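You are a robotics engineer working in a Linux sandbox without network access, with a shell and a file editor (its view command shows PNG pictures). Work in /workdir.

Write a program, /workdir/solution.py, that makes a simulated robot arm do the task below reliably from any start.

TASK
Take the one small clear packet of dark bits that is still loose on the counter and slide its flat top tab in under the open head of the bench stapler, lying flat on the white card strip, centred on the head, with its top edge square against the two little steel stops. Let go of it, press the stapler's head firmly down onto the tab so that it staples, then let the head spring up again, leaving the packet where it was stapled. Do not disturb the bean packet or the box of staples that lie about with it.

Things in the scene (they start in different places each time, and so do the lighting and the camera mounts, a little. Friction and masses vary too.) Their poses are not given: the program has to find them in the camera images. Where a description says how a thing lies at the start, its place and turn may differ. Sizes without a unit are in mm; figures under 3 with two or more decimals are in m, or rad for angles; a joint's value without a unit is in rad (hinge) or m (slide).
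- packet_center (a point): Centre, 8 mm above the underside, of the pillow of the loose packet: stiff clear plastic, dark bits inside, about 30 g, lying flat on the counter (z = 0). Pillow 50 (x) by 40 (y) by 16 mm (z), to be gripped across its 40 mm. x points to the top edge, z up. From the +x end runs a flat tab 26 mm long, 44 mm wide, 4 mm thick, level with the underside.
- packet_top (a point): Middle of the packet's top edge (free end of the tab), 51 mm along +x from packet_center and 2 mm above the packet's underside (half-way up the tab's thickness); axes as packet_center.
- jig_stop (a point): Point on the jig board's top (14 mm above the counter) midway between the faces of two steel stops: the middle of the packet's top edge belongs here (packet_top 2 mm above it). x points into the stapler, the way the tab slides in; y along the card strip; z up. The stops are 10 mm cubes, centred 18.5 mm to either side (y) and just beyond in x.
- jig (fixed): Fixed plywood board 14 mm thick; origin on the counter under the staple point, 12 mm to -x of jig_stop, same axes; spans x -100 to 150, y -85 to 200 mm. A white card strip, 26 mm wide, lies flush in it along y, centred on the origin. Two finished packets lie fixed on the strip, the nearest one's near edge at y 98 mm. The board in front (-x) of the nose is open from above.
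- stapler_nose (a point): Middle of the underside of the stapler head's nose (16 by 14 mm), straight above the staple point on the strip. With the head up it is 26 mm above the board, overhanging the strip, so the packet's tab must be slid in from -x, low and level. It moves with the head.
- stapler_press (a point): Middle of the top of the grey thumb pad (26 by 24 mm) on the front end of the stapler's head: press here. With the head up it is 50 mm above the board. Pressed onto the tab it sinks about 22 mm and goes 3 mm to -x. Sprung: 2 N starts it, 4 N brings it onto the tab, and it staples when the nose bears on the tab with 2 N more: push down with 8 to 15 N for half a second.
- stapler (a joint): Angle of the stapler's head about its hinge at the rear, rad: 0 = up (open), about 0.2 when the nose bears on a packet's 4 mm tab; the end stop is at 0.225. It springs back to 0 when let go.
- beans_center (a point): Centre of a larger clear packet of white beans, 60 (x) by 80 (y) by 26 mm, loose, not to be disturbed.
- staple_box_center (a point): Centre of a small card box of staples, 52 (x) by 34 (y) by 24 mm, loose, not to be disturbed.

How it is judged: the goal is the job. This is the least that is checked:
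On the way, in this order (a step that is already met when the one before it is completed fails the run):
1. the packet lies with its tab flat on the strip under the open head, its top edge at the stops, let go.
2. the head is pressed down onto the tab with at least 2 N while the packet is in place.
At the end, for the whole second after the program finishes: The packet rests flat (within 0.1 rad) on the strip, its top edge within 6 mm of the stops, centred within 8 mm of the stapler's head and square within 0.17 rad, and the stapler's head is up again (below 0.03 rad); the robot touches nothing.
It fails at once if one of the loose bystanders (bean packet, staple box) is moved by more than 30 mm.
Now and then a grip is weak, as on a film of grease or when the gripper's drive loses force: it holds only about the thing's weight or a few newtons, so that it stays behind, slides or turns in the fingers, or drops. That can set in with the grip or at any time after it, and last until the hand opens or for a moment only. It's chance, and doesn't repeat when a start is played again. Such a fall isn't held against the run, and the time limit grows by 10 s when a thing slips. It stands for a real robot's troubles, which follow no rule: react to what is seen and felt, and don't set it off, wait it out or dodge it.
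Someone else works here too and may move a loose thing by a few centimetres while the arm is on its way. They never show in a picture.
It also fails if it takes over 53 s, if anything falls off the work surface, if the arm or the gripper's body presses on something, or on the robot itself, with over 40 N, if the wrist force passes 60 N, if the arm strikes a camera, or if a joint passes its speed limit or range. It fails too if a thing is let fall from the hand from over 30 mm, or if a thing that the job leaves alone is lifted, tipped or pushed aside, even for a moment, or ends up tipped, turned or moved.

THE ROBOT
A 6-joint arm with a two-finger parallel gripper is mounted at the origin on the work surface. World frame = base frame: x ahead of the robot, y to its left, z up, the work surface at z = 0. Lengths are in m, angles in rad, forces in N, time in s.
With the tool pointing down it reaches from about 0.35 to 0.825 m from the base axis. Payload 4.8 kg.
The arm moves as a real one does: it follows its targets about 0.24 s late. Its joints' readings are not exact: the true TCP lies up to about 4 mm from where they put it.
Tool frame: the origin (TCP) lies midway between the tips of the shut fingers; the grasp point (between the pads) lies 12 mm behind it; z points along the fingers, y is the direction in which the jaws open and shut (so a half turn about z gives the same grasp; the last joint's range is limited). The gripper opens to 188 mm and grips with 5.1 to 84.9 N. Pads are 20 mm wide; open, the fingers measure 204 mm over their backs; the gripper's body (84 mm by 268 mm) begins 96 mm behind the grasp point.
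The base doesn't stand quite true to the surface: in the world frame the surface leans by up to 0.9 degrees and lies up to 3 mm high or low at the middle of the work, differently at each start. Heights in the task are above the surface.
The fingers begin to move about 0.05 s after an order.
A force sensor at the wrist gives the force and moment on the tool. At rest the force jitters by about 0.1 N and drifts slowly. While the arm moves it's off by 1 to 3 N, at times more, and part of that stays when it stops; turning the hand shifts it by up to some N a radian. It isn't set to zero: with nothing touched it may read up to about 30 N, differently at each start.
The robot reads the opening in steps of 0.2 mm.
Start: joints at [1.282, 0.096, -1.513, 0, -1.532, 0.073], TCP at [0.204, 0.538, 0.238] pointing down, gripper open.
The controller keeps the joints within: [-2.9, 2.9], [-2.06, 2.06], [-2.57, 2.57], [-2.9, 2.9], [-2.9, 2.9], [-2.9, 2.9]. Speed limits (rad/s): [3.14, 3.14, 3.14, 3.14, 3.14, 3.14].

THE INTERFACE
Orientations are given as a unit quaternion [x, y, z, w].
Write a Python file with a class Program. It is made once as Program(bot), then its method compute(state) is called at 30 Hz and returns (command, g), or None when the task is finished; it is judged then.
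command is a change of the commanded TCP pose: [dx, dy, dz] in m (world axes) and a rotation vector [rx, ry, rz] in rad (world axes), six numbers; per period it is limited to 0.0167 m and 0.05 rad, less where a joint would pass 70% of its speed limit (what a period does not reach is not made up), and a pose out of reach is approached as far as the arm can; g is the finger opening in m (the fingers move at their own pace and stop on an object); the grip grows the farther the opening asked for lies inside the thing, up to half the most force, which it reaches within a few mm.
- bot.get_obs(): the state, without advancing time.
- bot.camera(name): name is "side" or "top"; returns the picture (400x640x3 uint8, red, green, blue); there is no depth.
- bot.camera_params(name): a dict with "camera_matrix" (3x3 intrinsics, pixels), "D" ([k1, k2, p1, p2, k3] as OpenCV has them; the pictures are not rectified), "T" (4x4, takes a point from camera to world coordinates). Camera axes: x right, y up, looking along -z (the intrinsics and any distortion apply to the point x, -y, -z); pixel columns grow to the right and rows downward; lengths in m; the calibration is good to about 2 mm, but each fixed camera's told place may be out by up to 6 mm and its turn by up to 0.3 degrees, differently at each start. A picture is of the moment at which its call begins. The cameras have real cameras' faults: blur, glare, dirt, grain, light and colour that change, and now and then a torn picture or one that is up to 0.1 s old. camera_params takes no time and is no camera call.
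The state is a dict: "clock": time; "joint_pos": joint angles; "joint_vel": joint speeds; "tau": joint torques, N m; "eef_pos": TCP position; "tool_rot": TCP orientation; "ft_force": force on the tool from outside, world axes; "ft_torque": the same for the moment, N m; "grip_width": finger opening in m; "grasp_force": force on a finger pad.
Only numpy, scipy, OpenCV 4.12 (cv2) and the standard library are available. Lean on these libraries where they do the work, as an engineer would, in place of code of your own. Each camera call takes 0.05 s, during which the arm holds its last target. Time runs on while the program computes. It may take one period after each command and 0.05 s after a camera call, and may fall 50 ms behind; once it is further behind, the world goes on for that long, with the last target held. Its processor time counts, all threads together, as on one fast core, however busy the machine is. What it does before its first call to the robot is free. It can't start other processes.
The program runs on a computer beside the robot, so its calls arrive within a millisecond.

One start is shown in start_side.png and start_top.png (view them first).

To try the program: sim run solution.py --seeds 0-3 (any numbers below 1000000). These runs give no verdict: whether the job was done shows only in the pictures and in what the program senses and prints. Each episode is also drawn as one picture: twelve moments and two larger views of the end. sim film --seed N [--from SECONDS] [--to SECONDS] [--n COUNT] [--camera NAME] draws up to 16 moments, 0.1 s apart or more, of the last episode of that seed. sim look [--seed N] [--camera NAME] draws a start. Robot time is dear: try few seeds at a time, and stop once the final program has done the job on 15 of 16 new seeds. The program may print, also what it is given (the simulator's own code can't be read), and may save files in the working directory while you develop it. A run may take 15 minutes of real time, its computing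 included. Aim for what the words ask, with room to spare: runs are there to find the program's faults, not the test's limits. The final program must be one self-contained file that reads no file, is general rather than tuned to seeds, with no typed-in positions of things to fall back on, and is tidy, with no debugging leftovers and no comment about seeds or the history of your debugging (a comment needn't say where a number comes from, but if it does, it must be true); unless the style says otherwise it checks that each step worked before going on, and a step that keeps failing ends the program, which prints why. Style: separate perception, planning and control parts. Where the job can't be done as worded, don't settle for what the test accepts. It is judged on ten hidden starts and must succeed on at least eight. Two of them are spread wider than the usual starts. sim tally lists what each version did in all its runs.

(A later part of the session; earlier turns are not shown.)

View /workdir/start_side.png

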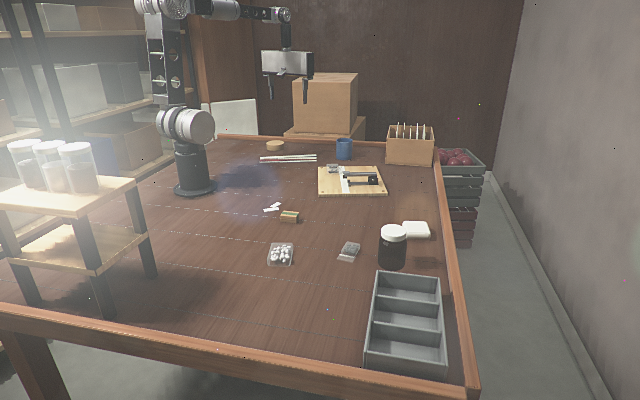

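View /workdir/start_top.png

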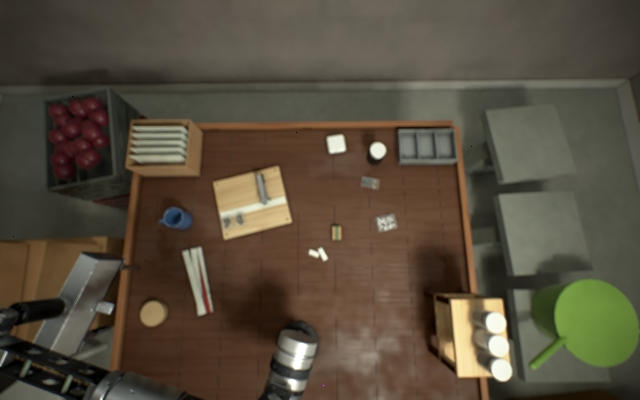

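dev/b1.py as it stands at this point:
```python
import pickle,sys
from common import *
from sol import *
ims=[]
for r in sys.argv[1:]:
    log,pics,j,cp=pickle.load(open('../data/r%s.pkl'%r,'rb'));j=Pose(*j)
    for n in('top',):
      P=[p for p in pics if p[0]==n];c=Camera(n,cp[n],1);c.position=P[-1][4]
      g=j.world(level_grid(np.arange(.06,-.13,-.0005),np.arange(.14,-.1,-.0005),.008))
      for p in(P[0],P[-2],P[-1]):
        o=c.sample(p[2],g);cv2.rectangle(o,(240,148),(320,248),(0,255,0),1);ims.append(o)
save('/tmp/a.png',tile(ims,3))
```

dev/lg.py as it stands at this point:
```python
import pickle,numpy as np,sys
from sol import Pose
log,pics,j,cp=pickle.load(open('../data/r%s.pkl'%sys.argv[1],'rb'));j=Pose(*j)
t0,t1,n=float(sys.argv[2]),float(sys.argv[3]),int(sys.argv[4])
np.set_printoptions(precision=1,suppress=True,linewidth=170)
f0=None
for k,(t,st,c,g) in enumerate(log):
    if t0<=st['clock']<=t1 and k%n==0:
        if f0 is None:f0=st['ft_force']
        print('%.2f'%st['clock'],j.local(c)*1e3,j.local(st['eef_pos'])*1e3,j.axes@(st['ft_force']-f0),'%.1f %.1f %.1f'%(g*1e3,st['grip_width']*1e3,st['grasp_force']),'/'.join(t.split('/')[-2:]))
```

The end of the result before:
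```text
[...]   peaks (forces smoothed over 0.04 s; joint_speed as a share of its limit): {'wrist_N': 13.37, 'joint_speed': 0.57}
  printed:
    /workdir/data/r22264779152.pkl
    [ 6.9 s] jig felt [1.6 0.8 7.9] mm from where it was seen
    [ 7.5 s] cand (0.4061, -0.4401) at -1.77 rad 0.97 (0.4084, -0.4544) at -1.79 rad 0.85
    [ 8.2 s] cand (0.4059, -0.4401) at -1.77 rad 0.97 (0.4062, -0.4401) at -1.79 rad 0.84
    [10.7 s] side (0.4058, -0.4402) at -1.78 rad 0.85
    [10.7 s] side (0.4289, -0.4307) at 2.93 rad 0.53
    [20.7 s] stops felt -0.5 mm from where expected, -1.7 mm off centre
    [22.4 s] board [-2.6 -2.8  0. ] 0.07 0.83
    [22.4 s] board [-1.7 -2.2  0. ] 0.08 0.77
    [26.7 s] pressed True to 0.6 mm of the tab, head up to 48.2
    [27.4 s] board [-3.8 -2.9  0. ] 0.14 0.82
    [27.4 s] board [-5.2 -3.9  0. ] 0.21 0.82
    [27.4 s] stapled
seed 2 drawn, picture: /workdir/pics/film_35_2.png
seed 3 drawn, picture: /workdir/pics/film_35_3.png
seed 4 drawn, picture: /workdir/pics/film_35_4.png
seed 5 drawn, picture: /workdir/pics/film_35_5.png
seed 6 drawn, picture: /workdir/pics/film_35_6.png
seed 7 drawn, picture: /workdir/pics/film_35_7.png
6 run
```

```bash
cd /workdir/dev; python3 b1.py 22194330595 22264779152 22248215003;  python3 lg.py 22194455198 12.3 17.2 3; echo; python3 lg.py 22194455198 21 22.8 2;echo; python3 lg.py 22194363338 15.5 19.6 4; echo; python3 lg.py 22194360685 15.5 17.6 2; sim film --seed 7 --from 20 --to 28 --n 4 --camera top
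```

View /tmp/a.png

```text
12.31 [ -19.8 -285.7  -15. ] [ -19.9 -285.7   -9.7] [0. 0. 0.] 68.0 67.9 0.0 take_hold/probe
12.41 [ -19.8 -285.7  -17.2] [ -19.9 -285.7  -11.9] [0.  0.2 0.3] 68.0 67.9 0.0 take_hold/probe
12.51 [ -19.9 -285.7   -9. ] [ -19.5 -285.6  -13. ] [-2.   0.3  8.3] 68.0 67.9 3.4 take_hold/wait
12.61 [ -19.9 -285.7   -9. ] [ -19.5 -285.6  -13.1] [-3.2  0.5 13.3] 28.0 67.9 6.7 set_fingers/wait
12.71 [ -19.9 -285.7   -9. ] [ -19.  -286.   -13.1] [ 0.8 -1.3 10.1] 28.0 62.9 5.0 take_hold/set_fingers
12.81 [ -19.9 -285.7   -9. ] [ -18.8 -285.9  -13.1] [ 0.6 -0.5 10.4] 28.0 41.8 5.1 take_hold/set_fingers
12.91 [ -19.9 -285.7   -7.5] [ -18.8 -285.8  -13. ] [ 0.4 -0.9  6.8] 28.0 39.7 44.7 carry/move
13.01 [ -19.9 -285.7   -1.6] [ -18.9 -285.8  -13. ] [ 0.5 -0.9  4.8] 28.0 39.7 44.1 carry/move
13.11 [ -19.9 -285.7    8.1] [ -20.3 -285.7  -12.4] [-0.   0.6 -1.6] 28.0 39.7 42.4 carry/move
13.21 [ -19.9 -285.7   18.4] [ -23.  -286.3   -7.9] [ 0.2  1.2 -1.5] 28.0 39.7 42.4 carry/move
13.31 [ -19.9 -285.7   27.2] [ -23.2 -286.4    1. ] [-0.8  0.8  0.1] 28.0 39.7 42.4 carry/move
13.41 [ -19.9 -285.7   31.6] [ -21.5 -286.    11. ] [-0.2  0.9 -0.3] 28.0 39.7 42.4 carry/move
13.51 [ -19.9 -285.7   32. ] [ -20.6 -285.9   19.8] [-0.1  0.2  0.2] 28.0 39.7 42.4 carry/wait
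13.61 [ -19.9 -285.7   32. ] [ -20.2 -285.8   25.7] [ 0.   0.6 -0.3] 28.0 39.7 42.4 carry/wait
13.71 [ -21.5 -281.8   32. ] [ -20.2 -285.8   28.7] [-0.2  0.6 -0.1] 28.0 39.7 42.4 carry/move
13.81 [ -28. -266.   32.] [ -20.4 -285.8   30.1] [ 0.3  0.  -0.6] 28.0 39.7 42.4 carry/move
13.91 [ -38.9 -239.6   32. ] [ -21.  -282.4   32. ] [ 0.1 -0.7 -1.2] 28.0 39.7 42.4 carry/move
14.01 [ -50.3 -212.    32. ] [ -22.2 -270.    34.2] [-0.2 -0.2  1.1] 28.0 39.7 42.4 carry/move
14.11 [ -61.8 -184.3   32. ] [ -27.8 -250.1   34.6] [ 1.7  1.6 -0.8] 28.0 39.7 42.4 carry/move
14.21 [ -73.2 -156.6   32. ] [ -37.3 -226.1   34.7] [ 0.4 -0.4  0.1] 28.0 39.7 42.4 carry/move
14.31 [ -82.4 -128.6   32. ] [ -47.6 -199.8   34.8] [-0.4  0.7 -1.7] 28.0 39.7 42.4 carry/move
14.41 [-86.1 -99.6  32. ] [ -58.6 -172.8   34.8] [ 1.4 -0.6  0.2] 28.0 39.7 42.4 carry/move
14.51 [-85.2 -69.8  32. ] [ -70.  -146.2   34.7] [ 1.1 -1.2  1.7] 28.0 39.9 17.9 carry/move
14.61 [-83.9 -39.9  32. ] [ -78.6 -118.4   34.3] [ 0.3 -0.3 -0.1] 28.0 39.9 2.3 carry/move
14.71 [-82.7 -14.2  32. ] [-81.9 -88.   34.8] [-1.6  1.2 -1.2] 28.0 39.7 42.4 carry/move
14.81 [-82.1  -1.4  32. ] [-82.5 -59.   35.1] [ 0.2 -1.1  0.2] 28.0 39.7 42.4 carry/move
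14.91 [-82.  -0.  32.] [-81.4 -32.9  35.1] [ 0.9  1.2 -1.9] 28.0 39.7 42.4 carry/wait
15.01 [-82.  -0.  32.] [-80.2 -14.1  35.1] [0.2 0.8 0. ] 28.0 39.7 42.4 carry/wait
15.11 [-82.  -0.  32.] [-80.6  -4.8  34.8] [-0.2  1.6 -0.6] 28.0 39.7 42.5 carry/wait
15.21 [-82.  -0.  32.] [-81.4  -1.4  33.9] [ 0.5  1.  -0.4] 28.0 39.7 42.4 settle/wait
15.31 [-80.7  -0.   30.1] [-81.8  -0.3  32.9] [ 0.6  0.8 -0.8] 28.0 39.7 42.5 slide_in/move
15.41 [-78.8  -0.   27.2] [-81.7  -0.   32.1] [0.2 0.5 0.1] 28.0 39.7 42.4 slide_in/move
15.51 [-76.9  -0.   24.3] [-81.7  -0.   30.4] [ 0.2  0.5 -0.5] 28.0 39.7 42.4 slide_in/move
15.61 [-74.9  -0.   21.4] [-81.5   0.2  28.1] [-0.   0.6 -0.2] 28.0 39.7 42.4 slide_in/move
15.71 [-73.   -0.   18.5] [-79.6   0.7  25.4] [ 0.   0.1 -0.1] 28.0 39.7 42.5 slide_in/move
15.81 [-71.1  -0.   15.6] [-77.4   0.6  22.6] [-0.4  0.6 -0. ] 28.0 39.7 42.5 slide_in/move
15.91 [-69.1  -0.   12.7] [-75.1   0.4  19.8] [ 0.1  0.6 -0.5] 28.0 39.7 42.4 slide_in/move
16.01 [-67.2  -0.    9.7] [-72.9   0.2  16.9] [ 0.2  0.1 -0.6] 28.0 39.7 42.5 slide_in/move
16.11 [-65.3  -0.    6.8] [-70.8   0.   14. ] [ 0.1  0.6 -0.6] 28.0 39.7 42.4 slide_in/move
16.21 [-63.4  -0.    3.9] [-68.7  -0.1  11.1] [-0.9  0.5 -0.4] 28.0 39.7 42.5 slide_in/move
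16.31 [-61.   -0.    1.9] [-66.7  -0.1   8.2] [ 0.1  0.2 -0.6] 28.0 39.7 42.4 slide_in/move
16.41 [-57.5   0.    1.9] [-64.8  -0.1   5.4] [-0.3  0.8 -0.4] 28.0 39.7 42.5 slide_in/move
16.51 [-54.    0.    1.9] [-63.3  -0.7   4.1] [-1.3  1.5  4. ] 28.0 39.7 42.5 slide_in/move
16.61 [-62.9  -1.1   7. ] [-60.7  -0.8   3.7] [-1.2  0.2  6.5] 60.0 39.7 42.5 set_fingers/wait
16.71 [-62.9  -1.1   7. ] [-59.7  -0.7   3.3] [ 0.1  0.6 -0.4] 60.0 51.1 0.0 deliver/set_fingers
16.81 [-62.9  -1.1   7. ] [-59.5  -0.5   4.1] [0.1 0.6 0.1] 60.0 58.9 0.0 deliver/set_fingers
16.91 [-62.9  -1.1   9.7] [-59.8  -0.8   5.2] [0.  0.2 0.2] 60.0 59.9 0.0 rise/move
17.01 [-62.9  -1.1  20.3] [-60.6  -1.5   6. ] [ 0.2  0.5 -0.1] 60.0 59.9 0.0 rise/move
17.11 [-62.9  -1.1  37.9] [-61.7  -2.3   8.8] [ 0.1  0.5 -0.4] 60.0 59.9 0.0 rise/move

21.02 [-61.4   2.2  -1.5] [-61.6   2.2   3.9] [0. 0. 0.] 68.0 67.9 0.0 take_hold/probe
21.09 [-61.4   2.2  -2.9] [-61.6   2.2   2.4] [ 0.6  0.  -0. ] 68.0 67.9 0.0 take_hold/probe
21.16 [-61.4   2.2  -4.4] [-61.6   2.2   0.9] [ 0.5 -0.1  0.4] 68.0 67.9 0.0 take_hold/probe
21.23 [-61.6   2.2   4.2] [-61.4   2.3   0.2] [0.6 0.  6.4] 68.0 67.9 3.3 take_hold/wait
21.29 [-61.6   2.2   4.2] [-61.2   2.3   0.2] [-0.1 -0.7  8.8] 68.0 67.9 4.1 take_hold/wait
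21.36 [-61.6   2.2   4.2] [-61.2   2.3   0.2] [-0.1 -0.4  8.7] 28.0 67.9 4.4 set_fingers/wait
21.43 [-61.6   2.2   4.2] [-61.    1.7   0.1] [ 0.6 -1.2  9.1] 28.0 62.9 4.7 take_hold/set_fingers
21.49 [-61.6   2.2   4.2] [-60.6   0.9   0.2] [ 0.3 -0.1  8.1] 28.0 49.4 4.0 take_hold/set_fingers
21.56 [-61.6   2.2   4.2] [-60.4   0.4   0.2] [0.2 0.8 7.2] 28.0 39.9 44.0 take_hold/set_fingers
21.62 [-61.6   2.2   9.4] [-60.4   0.4   0.1] [0.9 0.6 7.2] 28.0 39.9 44.2 carry/move
21.69 [-61.6   2.2  12. ] [-60.4   0.4   0.1] [0.7 0.4 7.2] 28.0 39.9 44.1 carry/wait
21.76 [-61.6   2.2  12. ] [-60.6   0.4   0.2] [0.8 0.1 0.6] 28.0 39.9 18.3 carry/wait
21.82 [-60.9   0.2   0.4] [-61.3  -0.2   1.3] [ 0.7  0.1 -0.6] 28.0 39.9 4.7 settle/wait
21.89 [-60.9   0.2   0.4] [-62.2  -0.7   2.9] [0.4 0.1 0.7] 28.0 39.9 4.3 settle/wait
21.96 [-60.9   0.2   0.4] [-62.6  -0.9   2.5] [ 0.5  0.2 -0.8] 28.0 39.9 4.2 settle/wait
22.02 [-60.9   0.2   0.4] [-62.5  -0.9   2.8] [0.7 0.5 0.5] 28.0 39.9 4.2 settle/wait
22.09 [-60.9   0.2   0.4] [-61.7  -0.2   2.7] [ 1.1 -0.1 -0.8] 28.0 39.9 4.2 settle/wait
22.16 [-60.9   0.2   0.4] [-60.8   0.7   2.7] [ 1.3  0.3 -0.4] 28.0 39.9 4.2 settle/wait
22.23 [-60.9   0.2   0.4] [-60.3   1.1   2.7] [ 1.1  0.4 -0.3] 28.0 39.9 4.2 settle/wait
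22.29 [-60.9   0.2  -1. ] [-60.    1.3   2.7] [ 1.2  0.  -0.4] 28.0 39.9 4.2 set_down/probe
22.36 [-60.9   0.2  -2.5] [-59.8   1.5   2.7] [ 1.2  0.3 -0.2] 28.0 39.9 4.2 set_down/probe
22.43 [-60.9   0.2  -4. ] [-59.7   1.6   2.4] [ 1.1  0.4 -0.3] 28.0 39.9 4.2 set_down/probe
22.49 [-60.9   0.2  -5.4] [-60.    1.3   1.3] [0.9 0.5 0.1] 28.0 39.9 4.2 set_down/probe
22.56 [-60.9   0.2  -6.9] [-60.4   0.9   0.3] [ 1.1 -0.3  2.3] 28.0 39.9 3.2 set_down/probe
22.62 [-60.4   0.9   3.2] [-60.    1.1   0.1] [ 0.3 -0.1 13.1] 60.0 40.1 7.5 set_fingers/wait
22.69 [-60.4   0.9   3.2] [-59.6   1.7   0.1] [ 0.6  2.8 14.5] 60.0 40.7 8.4 set_fingers/wait
22.76 [-60.4   0.9   3.2] [-59.5   6.8   0.4] [-4.4  8.7 19. ] 60.0 51.3 9.6 deliver/set_fingers

15.54 [-116.1  -47.7   31. ] [-107.1 -120.4   33.5] [0. 0. 0.] 28.0 39.7 42.4 carry/move
15.68 [-94.4 -17.   31. ] [-115.7  -83.8   33.2] [ 1.7 -2.   1.3] 28.0 39.7 42.4 carry/move
15.81 [-82.8  -1.1  31. ] [-110.9  -53.1   32.8] [ 1.6 -1.4  0.9] 28.0 39.7 42.4 carry/move
15.94 [-82.  -0.  31.] [-95.2 -25.9  33.2] [3.8 1.3 0.3] 28.0 39.7 42.4 carry/wait
16.07 [-82.  -0.  31.] [-87.5 -11.7  32.6] [ 1.8 -0.1  1.4] 28.0 39.7 42.4 carry/wait
16.21 [-82.  -0.  31.] [-83.9  -5.9  31.7] [ 1.8 -0.5  1.1] 28.0 39.7 42.4 settle/wait
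16.34 [-81.4  -0.   30.1] [-82.4  -3.9  31.3] [ 1.5 -0.7  1.1] 28.0 39.7 42.4 slide_in/move
16.48 [-78.8  -0.   26.3] [-81.4  -3.2  30.9] [ 1.7 -0.8  1.2] 28.0 39.7 42.4 slide_in/move
16.61 [-76.2  -0.   22.5] [-80.1  -2.3  28.8] [ 1.6 -0.7  1. ] 28.0 39.7 42.4 slide_in/move
16.74 [-73.6  -0.   18.7] [-78.3  -1.3  25.7] [ 1.4 -0.2  1.4] 28.0 39.7 42.4 slide_in/move
16.88 [-71.   -0.   14.9] [-75.9  -0.8  22.2] [ 1.1 -0.5  1.2] 28.0 39.7 42.4 slide_in/move
17.01 [-68.4  -0.   11.2] [-73.3  -1.2  18.5] [1.7 0.1 2.2] 28.0 39.7 42.4 slide_in/move
17.14 [-65.8  -0.    7.4] [-70.5  -1.7  14.8] [ 1.7 -1.1  1.7] 28.0 39.7 42.4 slide_in/move
17.27 [-63.2   0.    3.6] [-67.8  -2.   11. ] [ 1.7 -0.4  1.7] 28.0 39.7 42.4 slide_in/move
17.41 [-59.6   0.    1.8] [-65.2  -2.2   7.2] [ 1.3 -0.3  1.4] 28.0 39.7 42.4 slide_in/move
17.54 [-55.    0.    1.8] [-62.4  -2.2   4. ] [ 1.2 -0.5  0.9] 28.0 39.7 42.4 slide_in/move
17.68 [-50.4  -0.    1.8] [-58.4  -2.2   2.6] [ 0.9 -0.7  0.3] 28.0 39.7 42.4 slide_in/move
17.81 [-46.6  -0.    1.8] [-54.1  -2.2   2.1] [ 0.8 -0.4  0.6] 28.0 39.7 42.4 slide_in/probe
17.94 [-45.    0.    1.8] [-49.8  -2.2   1.9] [ 1.6 -0.7  0.7] 28.0 39.7 42.4 slide_in/probe
18.07 [-43.4   0.    1.8] [-46.7  -2.2   1.8] [ 1.8 -0.7  0.9] 28.0 39.7 42.4 slide_in/probe
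18.21 [-41.8   0.    1.8] [-44.5  -2.1   1.7] [ 1.  -0.8  1.2] 28.0 39.7 42.4 slide_in/probe
18.34 [-40.2   0.    1.8] [-42.6  -2.1   1.7] [ 1.1 -0.3  1.4] 28.0 39.7 42.4 slide_in/probe
18.48 [-38.6   0.    1.8] [-40.9  -2.    1.7] [ 1.8 -0.7  1.2] 28.0 39.7 42.4 slide_in/probe
18.61 [-37.    0.    1.8] [-39.1  -2.    1.7] [ 1.4 -0.4  1.3] 28.0 39.7 42.4 slide_in/probe
18.74 [-35.4   0.    1.8] [-37.4  -2.    1.7] [ 1.3 -0.5  1.2] 28.0 39.7 42.4 slide_in/probe
18.88 [-33.8   0.    1.8] [-37.2  -2.3   1.7] [ 0.7 -0.4  1.4] 28.0 39.7 42.4 slide_in/probe
19.01 [-32.2   0.    1.8] [-37.2  -3.    1.7] [ 0.7 -0.3  1.2] 28.0 39.7 42.4 slide_in/probe
19.14 [-39.1  -2.9   1.2] [-37.1  -2.9   1. ] [-5.4 -0.6  3.7] 28.0 39.7 42.4 slide_in/wait
19.27 [-39.1  -2.9   1.2] [-37.1  -2.9   0.8] [-5.9  0.3  4.6] 60.0 39.7 42.4 set_fingers/wait
19.41 [-39.1  -2.9   1.2] [-34.5  -3.    1.2] [ 1.2 -0.5  2.2] 60.0 51.3 0.0 deliver/set_fingers
19.54 [-39.1  -2.9   1.2] [-35.   -3.2   1. ] [ 1.5 -0.4  1.3] 60.0 59.5 0.0 deliver/set_fingers

15.53 [-82.  -0.  31.] [-82.8  -2.4  31.4] [0. 0. 0.] 28.0 39.7 42.4 settle/wait
15.60 [-80.7  -0.   29.1] [-82.5  -1.7  31.1] [-0.1 -0.1  0.2] 28.0 39.7 42.4 slide_in/move
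15.67 [-79.4  -0.   27.2] [-82.2  -1.2  30.8] [0.4 0.5 0.3] 28.0 39.7 42.4 slide_in/move
15.73 [-78.1  -0.   25.3] [-81.7  -0.8  30.3] [ 0.4 -0.1  0.7] 28.0 39.7 42.5 slide_in/move
15.80 [-76.8  -0.   23.4] [-81.1  -0.4  29.2] [0.1 0.5 0.6] 28.0 39.7 42.5 slide_in/move
15.87 [-75.5  -0.   21.6] [-80.5   0.1  27.8] [-0.1  0.5  0.4] 28.0 39.7 42.4 slide_in/move
15.93 [-74.2  -0.   19.7] [-79.8   0.8  26.2] [0.4 0.4 0.4] 28.0 39.7 42.5 slide_in/move
16.00 [-72.9  -0.   17.8] [-78.9   1.4  24.5] [-0.1 -0.1  0.1] 28.0 39.7 42.4 slide_in/move
16.07 [-71.6  -0.   15.9] [-77.7   1.4  22.7] [0.3 0.3 0.2] 28.0 39.7 42.5 slide_in/move
16.13 [-70.3  -0.   14. ] [-76.3   1.1  20.9] [-0.1  0.  -0.3] 28.0 39.7 42.5 slide_in/move
16.20 [-69.1  -0.   12.1] [-74.9   0.9  19. ] [ 0.4 -0.1 -0. ] 28.0 39.7 42.5 slide_in/move
16.27 [-67.8  -0.   10.2] [-73.4   0.6  17.2] [ 0.6 -0.1 -0.2] 28.0 39.7 42.5 slide_in/move
16.33 [-66.5  -0.    8.3] [-72.    0.4  15.3] [0.5 0.3 0.4] 28.0 39.7 42.4 slide_in/move
16.40 [-65.2   0.    6.5] [-70.6   0.2  13.4] [ 0.8 -0.  -0.2] 28.0 39.7 42.5 slide_in/move
16.47 [-63.9  -0.    4.6] [-69.2   0.1  11.6] [ 0.5 -0.6 -0.2] 28.0 39.7 42.4 slide_in/move
16.53 [-62.6   0.    2.7] [-68.1  -0.1  10. ] [-0.6 -0.1  3.1] 28.0 39.7 42.5 slide_in/move
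16.60 [-60.7  -0.    1.8] [-67.9  -0.8   8.9] [-1.2  0.2  5.2] 28.0 39.7 42.5 slide_in/move
16.67 [-58.4  -0.    1.8] [-66.9  -0.9   6.7] [-1.5 -0.3  3.4] 28.0 39.7 42.5 slide_in/move
16.73 [-56.2   0.    1.8] [-65.1  -0.8   4.8] [-1.6 -0.9  4.4] 28.0 39.7 42.5 slide_in/move
16.80 [-53.9  -0.    1.8] [-63.1  -0.6   3.6] [-1.7 -0.7  4.1] 28.0 39.7 42.5 slide_in/move
16.87 [-51.6  -0.    1.8] [-60.9  -0.5   2.7] [-1.3 -1.2  4.3] 28.0 39.7 42.5 slide_in/move
16.93 [-59.9  -0.3   4.9] [-59.9  -0.3   1.9] [-6.4 -1.3  5.4] 28.0 39.7 42.5 slide_in/jump_to
17.00 [-59.9  -0.3   4.9] [-59.8  -0.4   1. ] [-11.1  -1.8  10.6] 60.0 39.7 42.5 set_fingers/wait
17.07 [-59.9  -0.3   4.9] [-56.1   0.8   0.9] [-0.1  2.  -0.4] 60.0 44.9 0.0 deliver/set_fingers
17.13 [-59.9  -0.3   4.9] [-54.7   1.    1.2] [ 0.2 -0.5  0.8] 60.0 55.5 0.0 deliver/set_fingers
17.20 [-59.9  -0.3   4.9] [-56.7  -0.    1.5] [-0.3 -0.3 -0.2] 60.0 58.9 0.0 deliver/set_fingers
17.27 [-59.9  -0.3   5.8] [-57.   -0.2   3.1] [0.4 0.1 0.6] 60.0 59.7 0.0 rise/move
17.33 [-59.9  -0.3  10.3] [-56.5  -0.1   3.7] [0.1 0.3 0.3] 60.0 59.9 0.0 rise/move
17.40 [-59.9  -0.3  18.5] [-56.2  -0.1   4.3] [ 0.4 -0.2 -0.1] 60.0 59.9 0.0 rise/move
17.47 [-59.9  -0.3  30.4] [-57.2  -0.3   5.8] [ 0.2 -0.2 -1. ] 60.0 59.9 0.0 rise/move
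17.53 [-59.9  -0.3  43.1] [-59.   -1.    8.6] [0.8 0.7 0. ] 60.0 59.9 0.0 rise/move
17.60 [-59.9  -0.3  55.9] [-61.7  -2.2  13.1] [ 0.8 -0.2 -0.6] 60.0 59.9 0.0 rise/move
picture: /workdir/dev/pics/part_0_7.png
Traceback (most recent call last):
  File "/workdir/dev/b1.py", line 8, in <module>
    P=[p for p in pics if p[0]==n];c=Camera(n,cp[n],1);c.position=P[-1][4]
                                     ~~~~~~^^^^^^^^^^^
TypeError: Camera.__init__() takes 3 positional arguments but 4 were given
```

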